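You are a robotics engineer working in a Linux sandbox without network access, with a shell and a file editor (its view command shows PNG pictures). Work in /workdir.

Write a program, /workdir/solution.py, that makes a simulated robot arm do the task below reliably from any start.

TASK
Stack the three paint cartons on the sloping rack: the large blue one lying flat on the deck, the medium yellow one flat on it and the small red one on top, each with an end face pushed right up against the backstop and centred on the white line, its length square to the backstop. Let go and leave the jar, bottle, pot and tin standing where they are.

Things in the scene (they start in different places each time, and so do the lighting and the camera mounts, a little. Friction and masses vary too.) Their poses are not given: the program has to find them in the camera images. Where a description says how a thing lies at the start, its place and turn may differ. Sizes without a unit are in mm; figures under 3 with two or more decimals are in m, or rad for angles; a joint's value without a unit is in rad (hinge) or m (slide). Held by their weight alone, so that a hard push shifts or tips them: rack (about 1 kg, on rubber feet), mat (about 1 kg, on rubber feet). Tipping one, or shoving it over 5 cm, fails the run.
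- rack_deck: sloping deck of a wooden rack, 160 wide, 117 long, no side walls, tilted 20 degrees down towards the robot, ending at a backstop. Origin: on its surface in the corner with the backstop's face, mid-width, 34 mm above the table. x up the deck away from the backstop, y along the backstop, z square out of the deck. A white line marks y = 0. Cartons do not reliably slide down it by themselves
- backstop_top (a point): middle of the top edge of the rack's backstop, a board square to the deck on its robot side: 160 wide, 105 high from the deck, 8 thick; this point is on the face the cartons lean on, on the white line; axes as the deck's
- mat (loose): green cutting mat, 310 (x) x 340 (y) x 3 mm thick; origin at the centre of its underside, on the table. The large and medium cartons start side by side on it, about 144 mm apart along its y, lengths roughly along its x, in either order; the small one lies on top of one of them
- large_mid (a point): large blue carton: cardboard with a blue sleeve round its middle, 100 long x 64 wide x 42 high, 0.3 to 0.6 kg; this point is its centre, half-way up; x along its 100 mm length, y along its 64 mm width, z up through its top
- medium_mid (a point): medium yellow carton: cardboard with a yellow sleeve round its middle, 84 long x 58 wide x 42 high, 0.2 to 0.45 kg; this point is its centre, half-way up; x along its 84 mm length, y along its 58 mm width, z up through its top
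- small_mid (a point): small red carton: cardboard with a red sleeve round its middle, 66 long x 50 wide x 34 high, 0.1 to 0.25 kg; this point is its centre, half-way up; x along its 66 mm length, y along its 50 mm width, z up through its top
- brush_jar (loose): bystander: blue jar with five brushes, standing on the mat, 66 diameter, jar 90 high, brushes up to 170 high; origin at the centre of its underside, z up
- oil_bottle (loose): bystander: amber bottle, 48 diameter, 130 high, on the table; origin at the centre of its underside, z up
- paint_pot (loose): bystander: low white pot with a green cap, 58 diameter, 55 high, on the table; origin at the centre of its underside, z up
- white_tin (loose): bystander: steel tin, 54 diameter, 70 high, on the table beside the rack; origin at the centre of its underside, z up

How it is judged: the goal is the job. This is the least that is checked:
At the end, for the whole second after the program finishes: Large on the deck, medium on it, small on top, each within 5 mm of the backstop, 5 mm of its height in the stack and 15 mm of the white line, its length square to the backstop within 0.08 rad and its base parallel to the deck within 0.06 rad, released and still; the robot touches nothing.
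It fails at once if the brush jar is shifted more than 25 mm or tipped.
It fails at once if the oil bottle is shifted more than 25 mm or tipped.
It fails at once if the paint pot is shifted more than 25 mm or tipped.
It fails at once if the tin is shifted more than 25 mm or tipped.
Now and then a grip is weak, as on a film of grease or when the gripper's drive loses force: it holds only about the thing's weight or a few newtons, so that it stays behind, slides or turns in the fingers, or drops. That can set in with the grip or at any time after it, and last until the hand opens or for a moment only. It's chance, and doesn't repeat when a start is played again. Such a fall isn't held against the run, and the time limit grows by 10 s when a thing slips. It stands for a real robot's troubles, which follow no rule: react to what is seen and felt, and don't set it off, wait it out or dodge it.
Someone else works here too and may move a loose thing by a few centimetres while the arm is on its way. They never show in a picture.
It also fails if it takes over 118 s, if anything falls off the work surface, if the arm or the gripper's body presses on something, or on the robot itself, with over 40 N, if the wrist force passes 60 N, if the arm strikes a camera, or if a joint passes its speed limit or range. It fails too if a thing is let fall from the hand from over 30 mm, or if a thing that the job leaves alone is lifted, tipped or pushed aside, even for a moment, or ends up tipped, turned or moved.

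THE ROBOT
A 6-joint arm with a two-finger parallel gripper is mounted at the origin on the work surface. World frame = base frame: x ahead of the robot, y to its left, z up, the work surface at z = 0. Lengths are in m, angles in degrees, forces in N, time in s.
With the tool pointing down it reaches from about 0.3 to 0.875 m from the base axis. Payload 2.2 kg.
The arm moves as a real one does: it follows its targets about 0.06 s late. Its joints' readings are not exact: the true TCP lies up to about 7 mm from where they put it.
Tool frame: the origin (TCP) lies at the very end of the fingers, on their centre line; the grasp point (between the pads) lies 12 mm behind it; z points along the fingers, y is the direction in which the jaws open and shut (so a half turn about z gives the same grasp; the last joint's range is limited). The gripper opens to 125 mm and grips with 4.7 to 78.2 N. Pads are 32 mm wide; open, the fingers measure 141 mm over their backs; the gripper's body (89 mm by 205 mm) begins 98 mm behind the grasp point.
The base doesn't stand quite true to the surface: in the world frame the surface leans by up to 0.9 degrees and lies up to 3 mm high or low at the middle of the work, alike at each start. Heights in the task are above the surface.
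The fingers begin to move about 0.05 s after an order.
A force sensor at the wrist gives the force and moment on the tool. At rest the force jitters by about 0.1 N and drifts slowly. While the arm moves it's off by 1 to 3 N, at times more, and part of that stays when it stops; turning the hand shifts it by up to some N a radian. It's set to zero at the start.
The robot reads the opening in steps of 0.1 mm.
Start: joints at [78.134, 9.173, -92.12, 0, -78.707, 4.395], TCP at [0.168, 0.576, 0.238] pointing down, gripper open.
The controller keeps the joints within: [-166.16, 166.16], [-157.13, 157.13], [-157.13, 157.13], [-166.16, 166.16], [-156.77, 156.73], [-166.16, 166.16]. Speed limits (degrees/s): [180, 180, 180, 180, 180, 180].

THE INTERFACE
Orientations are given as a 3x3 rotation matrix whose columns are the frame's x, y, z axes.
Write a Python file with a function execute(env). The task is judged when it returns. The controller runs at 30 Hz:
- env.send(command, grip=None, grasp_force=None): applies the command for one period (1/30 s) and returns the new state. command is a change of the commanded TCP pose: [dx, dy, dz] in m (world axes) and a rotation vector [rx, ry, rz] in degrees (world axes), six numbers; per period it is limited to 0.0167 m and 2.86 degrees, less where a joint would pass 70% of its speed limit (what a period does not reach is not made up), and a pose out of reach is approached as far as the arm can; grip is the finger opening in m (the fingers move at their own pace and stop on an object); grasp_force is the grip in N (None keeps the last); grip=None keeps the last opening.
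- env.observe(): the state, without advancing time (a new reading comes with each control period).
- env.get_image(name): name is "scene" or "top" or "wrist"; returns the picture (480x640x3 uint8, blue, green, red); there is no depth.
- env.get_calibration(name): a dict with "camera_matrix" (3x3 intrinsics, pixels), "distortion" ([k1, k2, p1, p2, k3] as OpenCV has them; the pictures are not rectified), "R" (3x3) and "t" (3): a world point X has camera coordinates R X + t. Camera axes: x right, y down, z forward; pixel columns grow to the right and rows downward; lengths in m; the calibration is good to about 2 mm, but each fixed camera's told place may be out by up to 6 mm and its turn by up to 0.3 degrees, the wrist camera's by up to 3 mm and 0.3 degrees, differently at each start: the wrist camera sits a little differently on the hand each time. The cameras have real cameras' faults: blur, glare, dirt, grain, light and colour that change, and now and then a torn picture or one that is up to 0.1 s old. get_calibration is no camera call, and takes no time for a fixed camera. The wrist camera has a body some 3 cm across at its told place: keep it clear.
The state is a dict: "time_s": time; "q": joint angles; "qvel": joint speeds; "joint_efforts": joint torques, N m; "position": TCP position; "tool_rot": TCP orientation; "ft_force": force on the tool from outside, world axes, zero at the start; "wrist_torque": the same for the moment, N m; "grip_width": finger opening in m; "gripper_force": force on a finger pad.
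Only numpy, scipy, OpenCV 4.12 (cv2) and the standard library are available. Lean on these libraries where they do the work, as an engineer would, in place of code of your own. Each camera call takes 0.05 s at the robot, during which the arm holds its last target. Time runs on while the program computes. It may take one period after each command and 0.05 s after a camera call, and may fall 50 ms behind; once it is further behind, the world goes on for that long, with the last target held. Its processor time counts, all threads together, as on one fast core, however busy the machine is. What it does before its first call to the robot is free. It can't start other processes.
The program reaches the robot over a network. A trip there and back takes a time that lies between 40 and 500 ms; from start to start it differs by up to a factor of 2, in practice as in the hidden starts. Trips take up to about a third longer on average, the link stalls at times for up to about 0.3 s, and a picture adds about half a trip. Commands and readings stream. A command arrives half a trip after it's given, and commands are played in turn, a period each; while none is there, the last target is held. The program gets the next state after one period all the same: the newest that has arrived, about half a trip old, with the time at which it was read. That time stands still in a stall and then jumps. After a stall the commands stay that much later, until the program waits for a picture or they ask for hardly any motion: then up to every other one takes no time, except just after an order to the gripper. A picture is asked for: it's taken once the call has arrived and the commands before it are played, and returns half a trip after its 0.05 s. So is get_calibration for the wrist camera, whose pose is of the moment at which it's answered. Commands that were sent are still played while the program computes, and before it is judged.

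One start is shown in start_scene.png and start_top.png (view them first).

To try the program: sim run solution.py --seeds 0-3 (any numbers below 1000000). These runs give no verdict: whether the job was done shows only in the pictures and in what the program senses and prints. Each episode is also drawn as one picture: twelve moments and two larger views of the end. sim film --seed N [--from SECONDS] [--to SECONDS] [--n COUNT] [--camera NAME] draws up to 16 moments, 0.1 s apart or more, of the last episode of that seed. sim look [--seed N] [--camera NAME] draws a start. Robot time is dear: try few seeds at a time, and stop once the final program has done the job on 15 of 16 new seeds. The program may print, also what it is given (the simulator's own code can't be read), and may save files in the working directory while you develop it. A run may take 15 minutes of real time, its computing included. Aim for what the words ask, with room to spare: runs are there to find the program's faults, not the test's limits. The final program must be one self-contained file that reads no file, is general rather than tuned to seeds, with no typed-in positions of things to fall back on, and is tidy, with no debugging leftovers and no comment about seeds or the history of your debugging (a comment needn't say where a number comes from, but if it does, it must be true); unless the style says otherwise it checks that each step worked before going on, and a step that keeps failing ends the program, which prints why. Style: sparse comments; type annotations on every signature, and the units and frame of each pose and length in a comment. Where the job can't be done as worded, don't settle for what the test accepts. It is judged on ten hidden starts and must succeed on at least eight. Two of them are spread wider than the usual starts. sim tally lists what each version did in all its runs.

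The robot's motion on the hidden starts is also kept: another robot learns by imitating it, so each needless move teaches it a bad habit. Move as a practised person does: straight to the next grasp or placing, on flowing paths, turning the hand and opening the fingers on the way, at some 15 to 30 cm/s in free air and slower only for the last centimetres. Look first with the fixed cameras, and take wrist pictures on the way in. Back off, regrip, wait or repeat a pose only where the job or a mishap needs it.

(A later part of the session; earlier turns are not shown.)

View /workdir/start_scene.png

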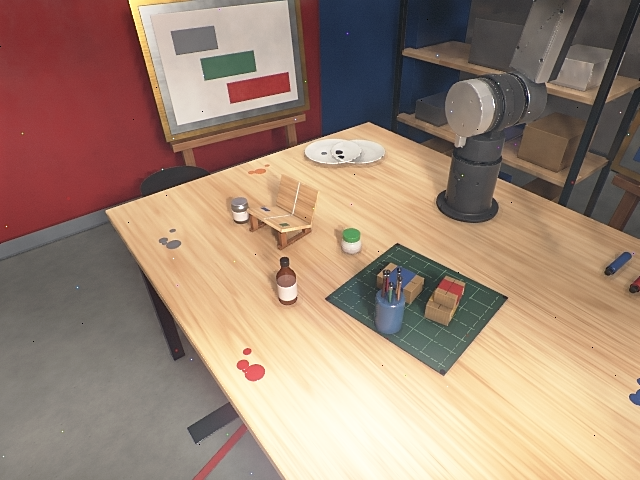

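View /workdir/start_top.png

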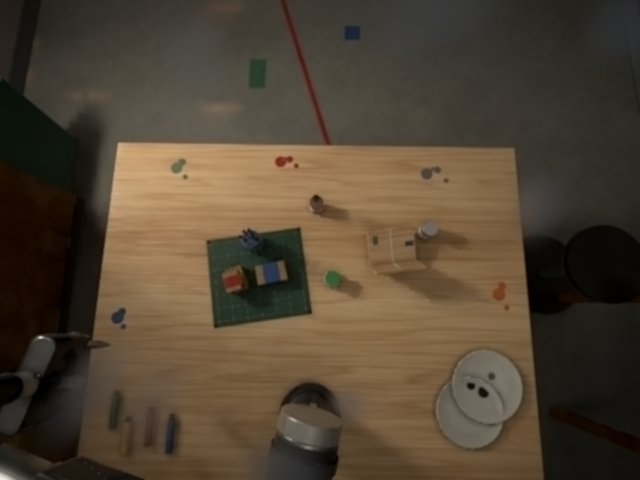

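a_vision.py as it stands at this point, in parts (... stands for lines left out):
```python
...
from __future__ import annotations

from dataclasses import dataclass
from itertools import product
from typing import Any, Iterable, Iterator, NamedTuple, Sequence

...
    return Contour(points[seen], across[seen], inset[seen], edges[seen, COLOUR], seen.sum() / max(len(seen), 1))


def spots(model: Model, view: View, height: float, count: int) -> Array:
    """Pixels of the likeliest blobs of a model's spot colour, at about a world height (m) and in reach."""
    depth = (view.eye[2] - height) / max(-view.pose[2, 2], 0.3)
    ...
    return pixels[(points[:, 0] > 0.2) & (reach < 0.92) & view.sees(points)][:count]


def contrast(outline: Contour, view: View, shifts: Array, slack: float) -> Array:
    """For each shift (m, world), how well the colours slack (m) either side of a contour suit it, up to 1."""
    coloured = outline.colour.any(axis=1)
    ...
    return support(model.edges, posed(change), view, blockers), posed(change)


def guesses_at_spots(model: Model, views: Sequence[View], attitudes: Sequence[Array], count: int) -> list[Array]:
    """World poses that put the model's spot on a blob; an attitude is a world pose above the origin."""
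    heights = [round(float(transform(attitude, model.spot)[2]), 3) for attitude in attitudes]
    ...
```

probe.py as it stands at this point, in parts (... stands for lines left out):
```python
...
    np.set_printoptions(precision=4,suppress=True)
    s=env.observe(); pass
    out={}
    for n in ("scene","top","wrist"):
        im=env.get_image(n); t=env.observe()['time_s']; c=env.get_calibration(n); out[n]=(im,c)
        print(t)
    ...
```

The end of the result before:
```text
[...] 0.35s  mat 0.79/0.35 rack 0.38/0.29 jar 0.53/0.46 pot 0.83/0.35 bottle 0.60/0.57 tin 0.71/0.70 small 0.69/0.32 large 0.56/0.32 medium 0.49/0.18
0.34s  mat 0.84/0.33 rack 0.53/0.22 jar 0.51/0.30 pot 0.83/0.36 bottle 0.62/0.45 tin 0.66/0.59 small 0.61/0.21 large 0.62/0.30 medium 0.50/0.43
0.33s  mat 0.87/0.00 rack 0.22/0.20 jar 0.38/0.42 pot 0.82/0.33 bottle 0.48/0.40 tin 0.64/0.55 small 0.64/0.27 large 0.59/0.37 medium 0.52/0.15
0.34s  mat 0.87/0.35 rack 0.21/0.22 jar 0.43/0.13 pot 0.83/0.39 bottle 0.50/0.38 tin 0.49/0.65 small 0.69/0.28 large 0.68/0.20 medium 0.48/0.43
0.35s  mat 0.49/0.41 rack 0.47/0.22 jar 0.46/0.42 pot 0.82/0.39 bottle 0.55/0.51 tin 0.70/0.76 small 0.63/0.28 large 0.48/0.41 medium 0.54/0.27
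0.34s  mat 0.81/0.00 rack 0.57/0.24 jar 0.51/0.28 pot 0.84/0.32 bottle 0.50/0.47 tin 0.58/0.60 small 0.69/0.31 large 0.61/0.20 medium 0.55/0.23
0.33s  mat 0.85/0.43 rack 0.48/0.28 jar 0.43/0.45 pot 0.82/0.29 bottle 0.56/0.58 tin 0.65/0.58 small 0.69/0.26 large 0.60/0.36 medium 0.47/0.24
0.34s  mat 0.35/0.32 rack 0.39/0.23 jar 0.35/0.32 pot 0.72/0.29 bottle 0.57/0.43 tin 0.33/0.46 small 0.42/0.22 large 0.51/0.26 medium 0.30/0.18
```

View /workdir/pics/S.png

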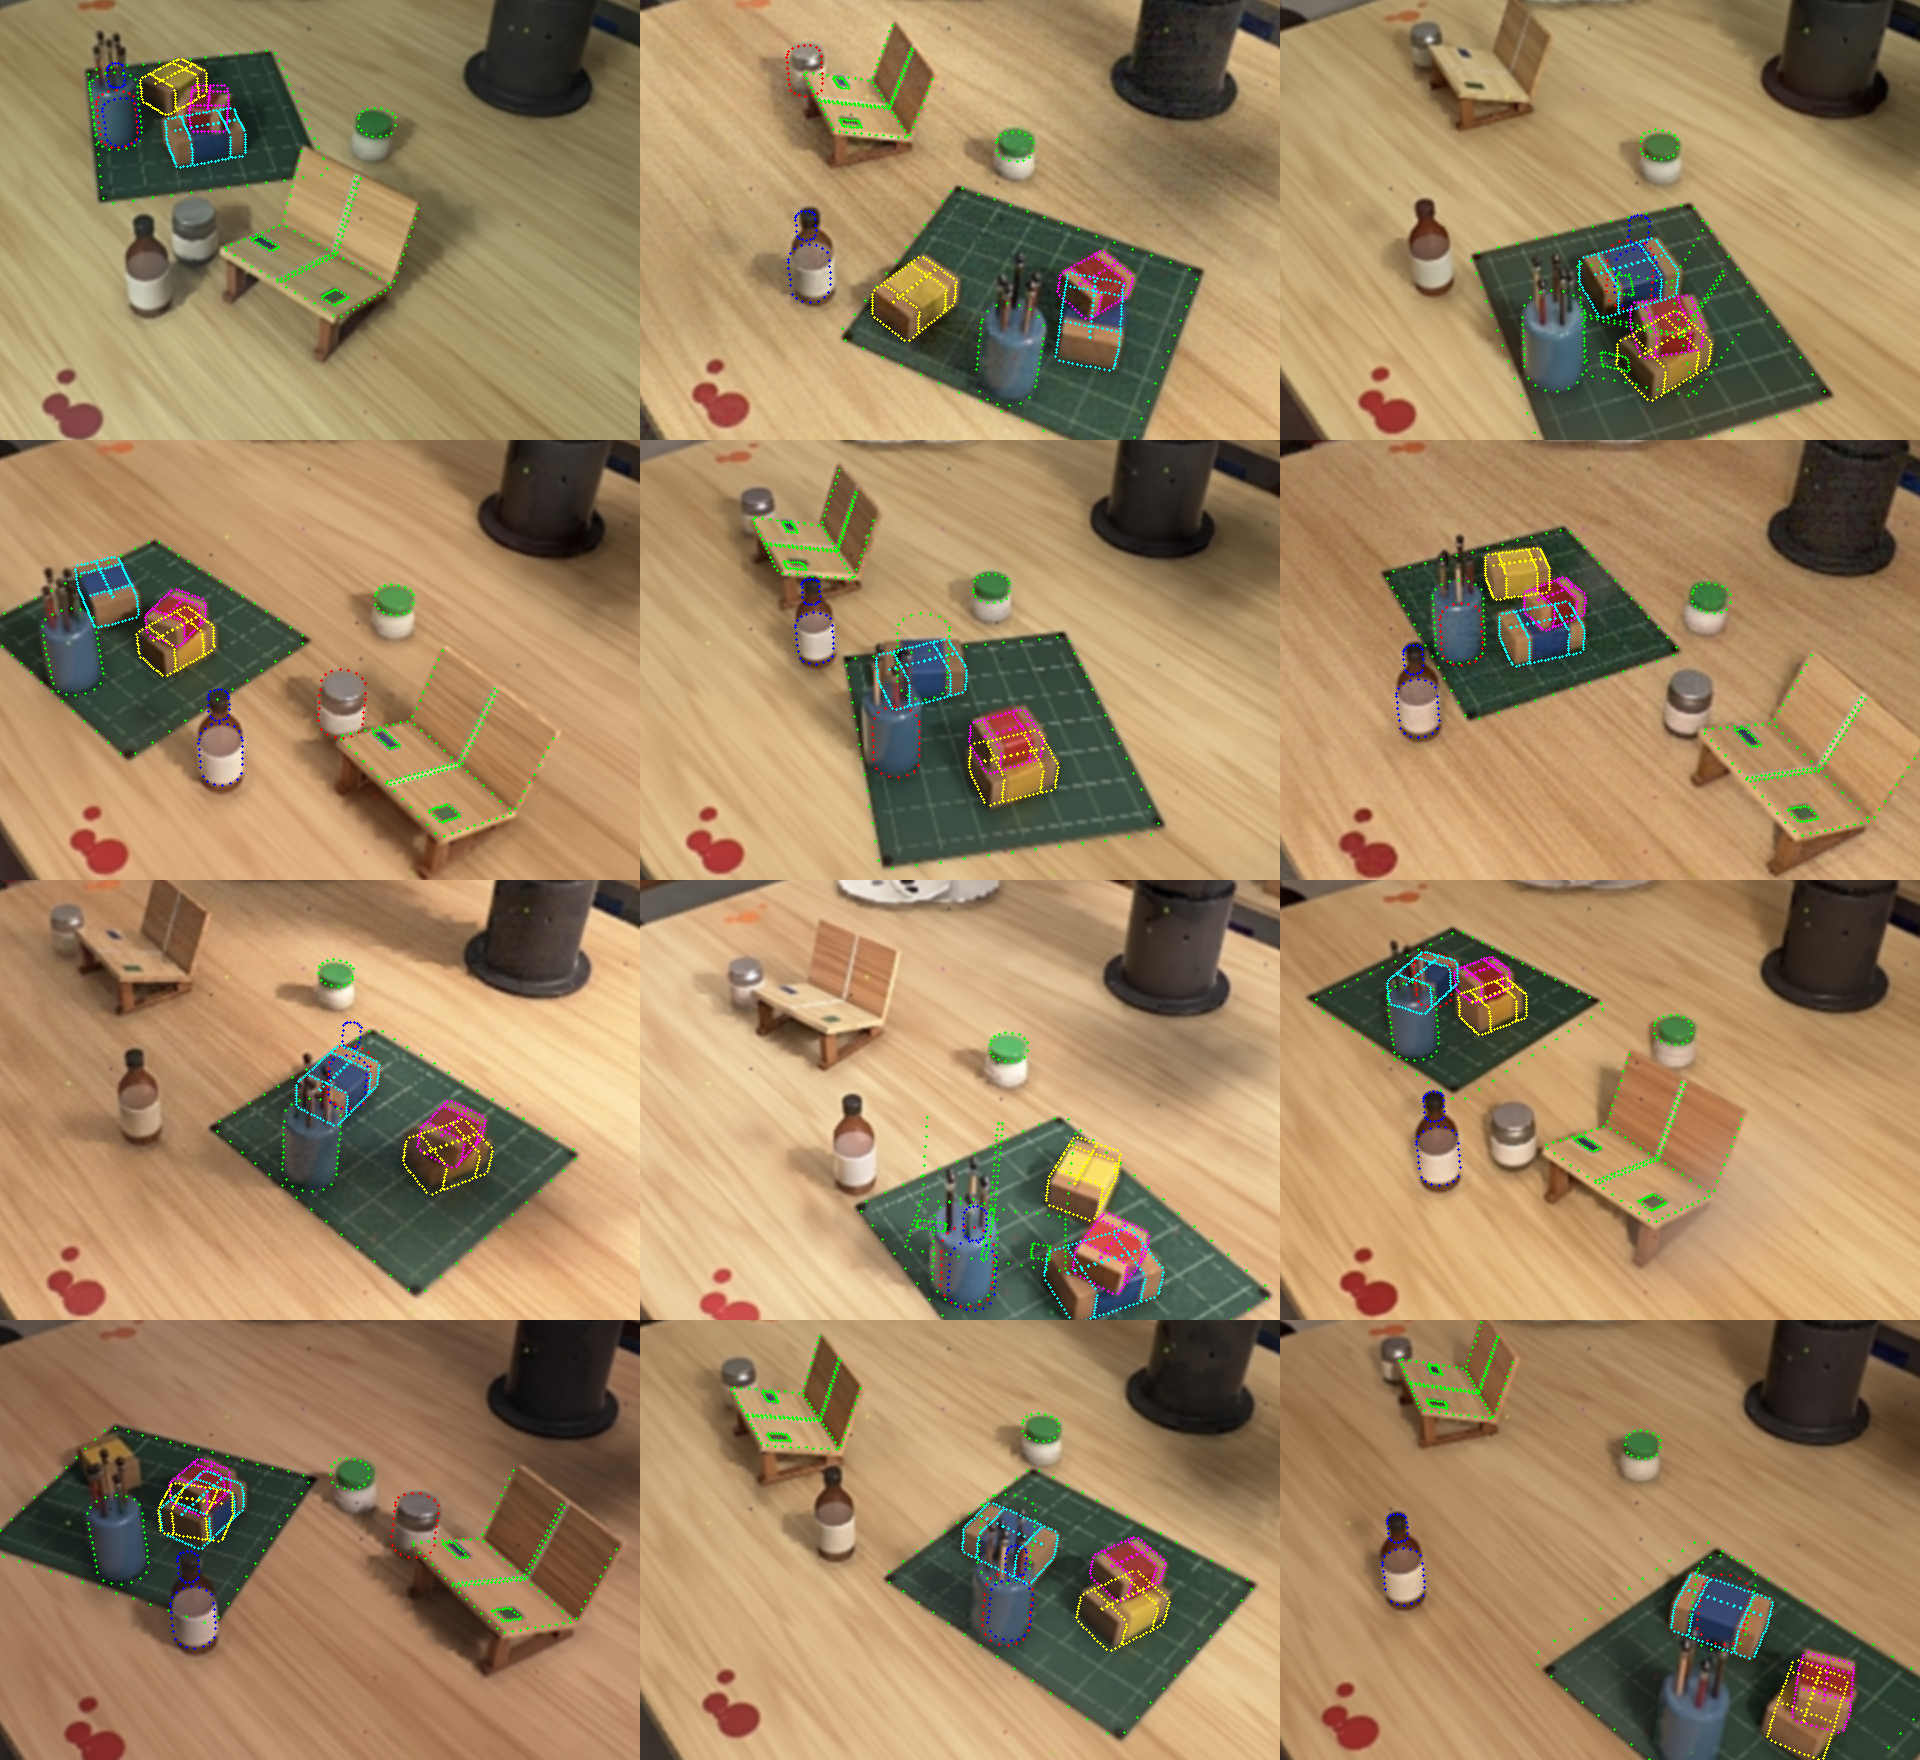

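```bash
cd /workdir; sed -i 's/("scene","top","wrist")/("scene","top")/' probe.py; sim run probe.py --seeds 12-47 | tail -1
python3 - <<'E'
import re
s=open('a_vision.py').read()
a=s.index('def spots(');b=s.index('def contrast(')
s=s[:a]+'''def spots(model: Model, views: Sequence[View], height: float) -> Array:
    """World points (m) at a world height (m) where the views show a blob of the spot's colour, clearest first."""
    cell = max(0.005, model.spot_radius / 10)
    grid = np.stack(np.meshgrid(np.arange(0.1, 1.0, cell), np.arange(-0.75, 0.75, cell), [height]), axis=-1)[:, :, 0]
    sigma, blob = 0.6 * model.spot_radius / cell, np.zeros(grid.shape[:2])
    for view in views:
        plan = cv2.remap(view.colour, view.project(grid).astype(np.float32), None, cv2.INTER_LINEAR,
                         borderMode=cv2.BORDER_REPLICATE) @ model.spot_colour
        blob += np.tanh(2 * (cv2.GaussianBlur(plan, (0, 0), sigma) - cv2.GaussianBlur(plan, (0, 0), 2 * sigma)))
    peaks = (blob == ndimage.maximum_filter(blob, 7)) & (blob > 0.03)
    points = grid[peaks][np.argsort(-blob[peaks])]
    reach = np.linalg.norm(points[:, :2], axis=1)
    return points[(reach > 0.25) & (reach < 0.95) & np.any([view.sees(points) for view in views], axis=0)]


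'''+s[b:s.index('def guesses_at_spots')]+'''def candidates(model: Model, views: Sequence[View], attitudes: Sequence[Array], places: Iterable[Array],
               blockers: Sequence[Solid] = (), step: float = 0.005, steps: int = 4) -> list[tuple[float, Array]]:
    """For each place (m, world) of the model's spot, the best score and world pose; best first."""
    found = []
    for place in places:
        guesses = [make_pose(place - transform(attitude, model.spot)) @ attitude for attitude in attitudes]
        rough = search(model, guesses, views, blockers, step, steps)[0][1]
        yaws = np.arange(-8, 9, 2) * DEG if len(attitudes) > 1 else [0.0]
        found.append(search(model, [turned(rough, yaw) for yaw in yaws], views, blockers, 0.004, 3)[0])
    return sorted(found, key=lambda entry: -entry[0])
'''
open('a_vision.py','w').write(s)
E
cat > b_scene.py <<'E'


# ---------------------------------------------------------------- the scene

class Mishap(Exception):
    """A step did not work out."""


def solids_of(name: str, pose: Array) -> list[Solid]:
    """The room that a thing takes up, in the frame in which its pose is given."""
    if name in CARTONS:
        return [Solid(pose, CARTONS[name] / 2)]
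    if name in BYSTANDERS:
        radius, height = BYSTANDERS[name]
        return [box(pose, (-radius, -radius, 0), (radius, radius, height), radius)]
    if name == "rack":
        return [box(pose, (0, -DECK_HALF_WIDTH, -0.04), (DECK_LENGTH, DECK_HALF_WIDTH, 0)),
                box(pose, (-0.008, -DECK_HALF_WIDTH, -0.04), (0, DECK_HALF_WIDTH, BACKSTOP_HEIGHT))]
    return []


def spun(attitude: Array, low: int, high: int, step: int) -> list[Array]:
    """An attitude turned about the vertical through a range of yaws, in degrees."""
    return [turned(attitude, yaw * DEG) for yaw in range(low, high, step)]


def outside_mat(mat: Array, points: Array) -> Array:
    """How far (m) world points lie outside the outline of the mat; negative over it."""
    return (np.abs(transform(np.linalg.inv(mat), points)) - MAT_SIZE / 2)[..., :2].max(axis=-1)


def apart(points: Array, point: Array) -> Array:
    """Level distance (m) between world points."""
    return np.linalg.norm((points - point)[..., :2], axis=-1)


def survey(views: Sequence[View]) -> dict[str, Array]:
    """World poses of everything as it lies at the start, from the fixed cameras."""
    def places(name: str, base: float = 0.0) -> Array:
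        return spots(MODELS[name], views, base + MODELS[name].spot[2])

    def keep(name: str, found: Sequence[tuple[float, Array]]) -> Array:
        if not found or found[0][0] < 0.2:
            raise Mishap(f"the fixed cameras do not show the {name}")
        poses[name] = found[0][1]
        return poses[name]

    def best_set(options: Iterable[tuple[tuple[float, Array], ...]], names: Sequence[str], gap: float) -> None:
        spaced = [option for option in options
                  if all(apart(a[1][:3, 3], b[1][:3, 3]) > gap for a, b in combinations(option, 2))]
        spaced.sort(key=lambda option: -sum(score for score, _ in option))
        for index, name in enumerate(names):
            keep(name, [option[index] for option in spaced])

    poses: dict[str, Array] = {}
    upright, flat = [np.eye(4)], spun(np.eye(4), -90, 90, 15)
    mat = keep("mat", candidates(MODELS["mat"], views, spun(np.eye(4), -90, 90, 6), places("mat")[:2], (), 0.01, 10))

    points = places("small", MAT_SIZE[2] + CARTONS["large"][2] + CARTONS["small"][2] / 2)
    small = keep("small", candidates(MODELS["small"], views, flat, points[outside_mat(mat, points) < 0.02][:3]))
    options = []
    for name in ("large", "medium"):
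        under = np.r_[small[:2, 3], MAT_SIZE[2] + CARTONS[name][2] / 2]
        points = places(name, under[2])
        points = points[(outside_mat(mat, points) < 0.0) & (apart(points, under) > 0.06)][:3]
        options.append(candidates(MODELS[name], views, flat, [under, *points], solids_of("small", small)))
    points = places("jar")
    options.append(candidates(MODELS["jar"], views, upright, points[outside_mat(mat, points) < 0.03][:5]))
    best_set((option for option in product(*options)
              if min(apart(pose[:3, 3], small[:3, 3]) for _, pose in option[:2]) < 0.04),
             ("large", "medium", "jar"), 0.06)

    slope = make_pose(DECK_ORIGIN_HEIGHT * Z, -DECK_TILT * Y)
    points = spots(MODELS["rack"], views, transform(slope, MODELS["rack"].spot)[2])
    rack = keep("rack", candidates(MODELS["rack"], views, spun(slope, -56, 57, 8),
                                   points[outside_mat(mat, points) > 0.02][:8]))
    options, rack_solids = [], solids_of("rack", rack)
    for name in ("pot", "bottle", "tin"):
        points = places(name)
        points = points[(outside_mat(mat, points) > 0.0) & (rack_solids[0].distance(points) > 0.01)][:7]
        options.append(candidates(MODELS[name], views, upright, points, rack_solids)[:4])
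    best_set(product(*options), ("pot", "bottle", "tin"), 0.05)
    return poses
E
sed -i 's/from itertools import product/from itertools import combinations, product/' a_vision.py
cat > t1.py <<'E'
import pickle,glob,time,sys
exec(open('a_vision.py').read()+open('b_scene.py').read().replace("        poses[name] = found[0][1]\n","        poses[name] = found[0][1];print('%s %.2f/%.2f'%(name,found[0][0],next((x for x,p in found if separation(p,found[0][1])[0]>.04),0)),end=' ')\n"))
cv2.setNumThreads(1)
def campose(c):
    T=np.eye(4);T[:3,:3]=c['R'];T[:3,3]=c['t'];return np.linalg.inv(T)
def draw(v,poses,sc=2):
    im=cv2.resize(v.bgr,None,fx=sc,fy=sc,interpolation=cv2.INTER_CUBIC).clip(0,255).astype(np.uint8)
    for n,p in poses.items():
        for u in v.project(contour(MODELS[n].edges,p,v,[x for k in poses if k!=n for x in solids_of(k,poses[k])]).points): cv2.circle(im,tuple(((u+.5)*sc).astype(int)),1,dict(large=(255,255,0),medium=(0,255,255),small=(255,0,255),tin=(0,0,255),bottle=(255,0,0)).get(n,(0,255,0)),-1)
    return im
A=[]
for i,f in enumerate(sorted(glob.glob('d/p*.pkl'))):
    o=pickle.load(open(f,'rb'));t=time.process_time()
    V=[View(o[n][0],o[n][1],campose(o[n][1]),[]) for n in('top','scene')]
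    try: P=survey(V);print(i,'%.2fs'%(time.process_time()-t),P['rack'][:2,3].round(2),round(heading(P['rack'])/DEG))
    except Mishap as e: P={};print(i,e)
    A.append(draw(V[0],P,1.5)[240:540,255:735])
for k in range(len(A)//24): cv2.imwrite(f'pics/T{k}.png',np.vstack([np.hstack(A[i:i+4]) for i in range(24*k,24*k+24,4)]))
E
OMP_NUM_THREADS=1 python3 t1.py
```

View /workdir/pics/T0.png

View /workdir/pics/T1.png

```text
36 run
mat 0.75/0.12 small 0.59/0.23 large 0.59/0.18 medium 0.46/0.07 jar 0.51/0.26 rack 0.41/0.12 pot 0.77/0.20 bottle 0.27/0.22 tin 0.53/0.35 0 0.75s [0.54 0.13] 12
mat 0.68/0.09 small 0.56/0.20 large 0.46/0.11 medium 0.42/0.08 jar 0.37/0.17 rack 0.53/0.28 pot 0.82/0.21 bottle 0.48/0.24 tin 0.57/0.36 1 0.61s [ 0.43 -0.19] -16
mat 0.81/0.06 small 0.66/0.29 large 0.61/0.18 medium 0.53/0.32 jar 0.48/0.17 rack 0.27/0.23 pot 0.81/0.24 bottle 0.55/0.23 tin 0.51/0.29 2 0.57s [ 0.4 -0.3] -14
mat 0.85/0.06 small 0.69/0.35 large 0.52/0.10 medium 0.53/0.25 jar 0.51/0.26 rack 0.60/0.18 pot 0.84/0.12 bottle 0.61/0.14 tin 0.70/0.28 3 0.61s [0.52 0.29] -4
mat 0.80/0.00 small 0.69/0.30 large 0.52/0.15 medium 0.49/0.27 jar 0.41/0.16 rack 0.37/0.28 pot 0.83/0.17 bottle 0.60/0.28 tin 0.62/0.40 4 0.60s [ 0.46 -0.24] -16
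mat 0.84/0.00 small 0.61/0.26 large 0.61/0.21 medium 0.50/0.15 jar 0.51/0.26 rack 0.52/0.31 pot 0.83/0.28 bottle 0.62/0.28 tin 0.52/0.39 5 0.54s [0.42 0.32] -6
mat 0.87/0.10 small 0.64/0.28 large 0.58/0.16 medium 0.51/0.16 jar 0.38/0.18 rack 0.44/0.20 pot 0.83/0.23 bottle 0.22/0.19 tin 0.53/0.34 6 0.58s [ 0.48 -0.34] -6
mat 0.86/0.09 small 0.69/0.32 large 0.68/0.28 medium 0.49/0.12 jar 0.43/0.23 rack 0.46/0.21 pot 0.84/0.17 bottle 0.62/0.25 tin 0.61/0.28 7 0.61s [ 0.47 -0.26] 10
mat 0.84/0.00 small 0.63/0.30 large 0.47/0.08 medium 0.52/0.18 jar 0.47/0.17 rack 0.46/0.14 pot 0.82/0.19 bottle 0.56/0.21 tin 0.52/0.32 8 0.61s [0.53 0.18] 8
mat 0.81/0.07 small 0.69/0.24 large 0.60/0.09 medium 0.22/0.13 jar 0.51/0.15 rack 0.57/0.18 pot 0.84/0.19 bottle 0.50/0.21 tin 0.62/0.28 9 0.64s [0.37 0.25] -10
mat 0.85/0.14 small 0.70/0.28 large 0.57/0.21 medium 0.49/0.19 jar 0.39/0.18 rack 0.48/0.22 pot 0.82/0.28 bottle 0.54/0.21 tin 0.56/0.35 10 0.58s [ 0.54 -0.25] -12
mat 0.61/0.07 small 0.42/0.26 large 0.47/0.27 medium 0.29/0.17 jar 0.32/0.16 rack 0.38/0.25 pot 0.72/0.22 bottle 0.57/0.21 tin 0.41/0.32 11 0.60s [ 0.43 -0.32] -16
mat 0.84/0.07 small 0.72/0.27 large 0.62/0.23 medium 0.54/0.26 jar 0.46/0.16 rack 0.53/0.23 pot 0.84/0.16 bottle 0.61/0.24 tin 0.61/0.31 12 0.62s [ 0.62 -0.12] -18
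mat 0.75/0.00 small 0.67/0.23 large 0.63/0.19 medium 0.45/0.23 jar 0.48/0.23 rack 0.53/0.25 pot 0.78/0.16 bottle 0.26/0.17 tin 0.50/0.33 13 0.60s [0.49 0.23] -12
mat 0.81/0.00 small 0.66/0.26 large 0.57/0.12 medium 0.54/0.22 jar 0.54/0.24 rack 0.57/0.23 pot 0.82/0.25 bottle 0.57/0.24 tin 0.64/0.29 14 0.56s [0.52 0.25] 10
mat 0.79/0.09 small 0.59/0.23 large 0.60/0.13 medium 0.51/0.46 jar 0.56/0.20 rack 0.47/0.28 pot 0.84/0.17 bottle 0.54/0.29 tin 0.49/0.42 15 0.56s [0.51 0.3 ] -8
mat 0.69/0.06 small 0.54/0.22 large 0.62/0.12 medium 0.43/0.34 jar 0.42/0.26 rack 0.51/0.17 pot 0.72/0.19 16 the fixed cameras do not show the bottle
mat 0.76/0.08 small 0.62/0.24 large 0.59/0.11 medium 0.41/0.09 jar 0.48/0.19 rack 0.21/0.16 pot 0.83/0.17 bottle 0.56/0.28 tin 0.50/0.33 17 0.58s [0.3  0.69] 32
mat 0.79/0.08 small 0.62/0.31 large 0.62/0.14 medium 0.47/0.39 jar 0.50/0.20 rack 0.35/0.24 pot 0.80/0.16 bottle 0.58/0.26 tin 0.55/0.31 18 0.62s [ 0.47 -0.31] -4
mat 0.74/0.09 small 0.69/0.30 large 0.48/0.16 medium 0.54/0.16 jar 0.48/0.23 rack 0.48/0.23 pot 0.80/0.28 bottle 0.50/0.23 tin 0.58/0.34 19 0.57s [0.37 0.32] -16
mat 0.75/0.08 small 0.62/0.24 large 0.62/0.17 medium 0.37/0.51 jar 0.57/0.19 rack 0.50/0.22 pot 0.81/0.24 bottle 0.60/0.19 tin 0.59/0.30 20 0.59s [0.53 0.09] 0
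mat 0.76/0.11 small 0.62/0.27 large 0.52/0.13 medium 0.54/0.12 jar 0.37/0.19 rack 0.32/0.22 pot 0.81/0.20 bottle 0.24/0.21 tin 0.54/0.34 21 0.62s [ 0.58 -0.26] -16
mat 0.71/0.09 small 0.71/0.34 large 0.53/0.41 medium 0.42/0.19 jar 0.48/0.21 rack 0.50/0.19 pot 0.53/0.24 bottle 0.53/0.19 tin 0.56/0.29 22 0.62s [0.51 0.24] 4
mat 0.59/0.14 small 0.61/0.32 large 0.52/0.19 medium 0.46/0.20 jar 0.41/0.13 rack 0.45/0.23 pot 0.73/0.24 bottle 0.56/0.21 tin 0.51/0.31 23 0.55s [ 0.55 -0.13] -12
mat 0.84/0.00 small 0.63/0.26 large 0.69/0.13 24 the fixed cameras do not show the medium
mat 0.85/0.06 small 0.62/0.30 large 0.55/0.12 medium 0.55/0.34 jar 0.44/0.21 rack 0.44/0.16 pot 0.80/0.16 bottle 0.30/0.27 tin 0.57/0.33 25 0.61s [ 0.41 -0.27] -8
mat 0.82/0.06 small 0.60/0.33 large 0.57/0.08 medium 0.40/0.09 jar 0.42/0.25 rack 0.43/0.24 pot 0.82/0.16 bottle 0.56/0.25 tin 0.60/0.39 26 0.62s [ 0.49 -0.28] -4
mat 0.80/0.06 small 0.66/0.23 large 0.65/0.06 medium 0.48/0.08 jar 0.50/0.13 rack 0.54/0.23 pot 0.79/0.19 bottle 0.56/0.26 tin 0.62/0.36 27 0.64s [0.6  0.35] -8
mat 0.76/0.05 small 0.67/0.22 large 0.57/0.38 medium 0.42/0.24 jar 0.37/0.14 rack 0.42/0.24 pot 0.81/0.18 bottle 0.24/0.22 tin 0.69/0.24 28 0.56s [ 0.48 -0.17] -10
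mat 0.88/0.16 small 0.66/0.28 large 0.61/0.15 medium 0.53/0.22 jar 0.38/0.14 rack 0.44/0.24 pot 0.84/0.28 bottle 0.53/0.22 tin 0.62/0.32 29 0.53s [ 0.49 -0.17] -10
mat 0.82/0.10 small 0.65/0.30 large 0.68/0.18 medium 0.46/0.46 jar 0.45/0.18 rack 0.56/0.22 pot 0.82/0.17 bottle 0.48/0.24 tin 0.65/0.31 30 0.64s [0.47 0.33] -8
mat 0.78/0.06 small 0.70/0.27 large 0.57/0.20 medium 0.53/0.22 jar 0.48/0.22 rack 0.48/0.27 pot 0.81/0.17 bottle 0.57/0.22 tin 0.56/0.32 31 0.61s [0.61 0.26] 0
mat 0.75/0.05 small 0.62/0.29 large 0.58/0.17 32 the fixed cameras do not show the medium
mat 0.82/0.07 small 0.69/0.28 large 0.62/0.10 medium 0.54/0.55 jar 0.53/0.17 rack 0.50/0.25 pot 0.74/0.25 bottle 0.23/0.17 tin 0.55/0.37 33 0.54s [0.4  0.27] -10
mat 0.68/0.14 small 0.66/0.28 large 0.60/0.10 34 the fixed cameras do not show the medium
mat 0.80/0.08 small 0.65/0.24 large 0.63/0.13 medium 0.42/0.14 jar 0.51/0.17 rack 0.45/0.29 pot 0.84/0.19 35 the fixed cameras do not show the bottle
mat 0.77/0.07 small 0.59/0.33 large 0.47/0.30 medium 0.48/0.13 jar 0.41/0.29 rack 0.42/0.24 pot 0.80/0.17 bottle 0.60/0.25 tin 0.59/0.35 36 0.56s [ 0.39 -0.23] -6
mat 0.75/0.09 small 0.66/0.27 large 0.63/0.10 medium 0.42/0.28 jar 0.50/0.23 rack 0.49/0.24 pot 0.79/0.23 bottle 0.50/0.25 tin 0.64/0.34 37 0.54s [0.55 0.32] 8
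mat 0.76/0.08 small 0.64/0.28 large 0.43/0.16 medium 0.50/0.19 jar 0.39/0.18 rack 0.32/0.24 pot 0.82/0.20 bottle 0.44/0.18 tin 0.57/0.32 38 0.62s [ 0.52 -0.13] -8
mat 0.76/0.12 small 0.66/0.28 large 0.49/0.12 medium 0.50/0.20 jar 0.37/0.21 rack 0.53/0.22 pot 0.81/0.19 bottle 0.59/0.20 tin 0.41/0.33 39 0.58s [0.55 0.19] -8
mat 0.70/0.07 small 0.60/0.27 large 0.53/0.17 medium 0.40/0.22 jar 0.37/0.28 rack 0.41/0.23 pot 0.79/0.17 bottle 0.23/0.21 tin 0.50/0.35 40 0.59s [ 0.53 -0.12] 12
mat 0.77/0.11 small 0.61/0.25 large 0.59/0.13 medium 0.52/0.21 jar 0.46/0.18 rack 0.51/0.19 pot 0.78/0.28 bottle 0.45/0.21 tin 0.63/0.32 41 0.61s [0.41 0.26] -16
mat 0.78/0.08 small 0.60/0.37 large 0.58/0.26 medium 0.43/0.14 jar 0.46/0.26 rack 0.40/0.15 pot 0.85/0.16 bottle 0.55/0.25 tin 0.56/0.29 42 0.58s [ 0.58 -0.26] 6
mat 0.86/0.10 small 0.65/0.27 large 0.61/0.07 medium 0.56/0.44 jar 0.41/0.22 rack 0.47/0.23 pot 0.85/0.25 bottle 0.62/0.23 tin 0.58/0.33 43 0.60s [ 0.51 -0.16] 12
mat 0.85/0.00 small 0.68/0.28 large 0.69/0.16 medium 0.49/0.26 jar 0.42/0.32 rack 0.39/0.21 pot 0.81/0.20 bottle 0.57/0.22 tin 0.55/0.32 44 0.58s [ 0.57 -0.27] 10
mat 0.37/0.05 small 0.55/0.24 large 0.45/0.11 medium 0.47/0.23 jar 0.38/0.19 rack 0.29/0.27 pot 0.59/0.25 bottle 0.61/0.21 tin 0.49/0.34 45 0.59s [ 0.56 -0.23] 16
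mat 0.89/0.08 small 0.65/0.29 large 0.62/0.18 medium 0.54/0.27 jar 0.36/0.19 rack 0.46/0.17 pot 0.83/0.23 bottle 0.54/0.21 tin 0.52/0.29 46 0.67s [ 0.52 -0.25] 4
mat 0.76/0.10 small 0.57/0.23 large 0.55/0.13 medium 0.53/0.09 jar 0.44/0.20 rack 0.41/0.28 pot 0.84/0.21 bottle 0.59/0.22 tin 0.54/0.32 47 0.64s [ 0.57 -0.18] -14
```

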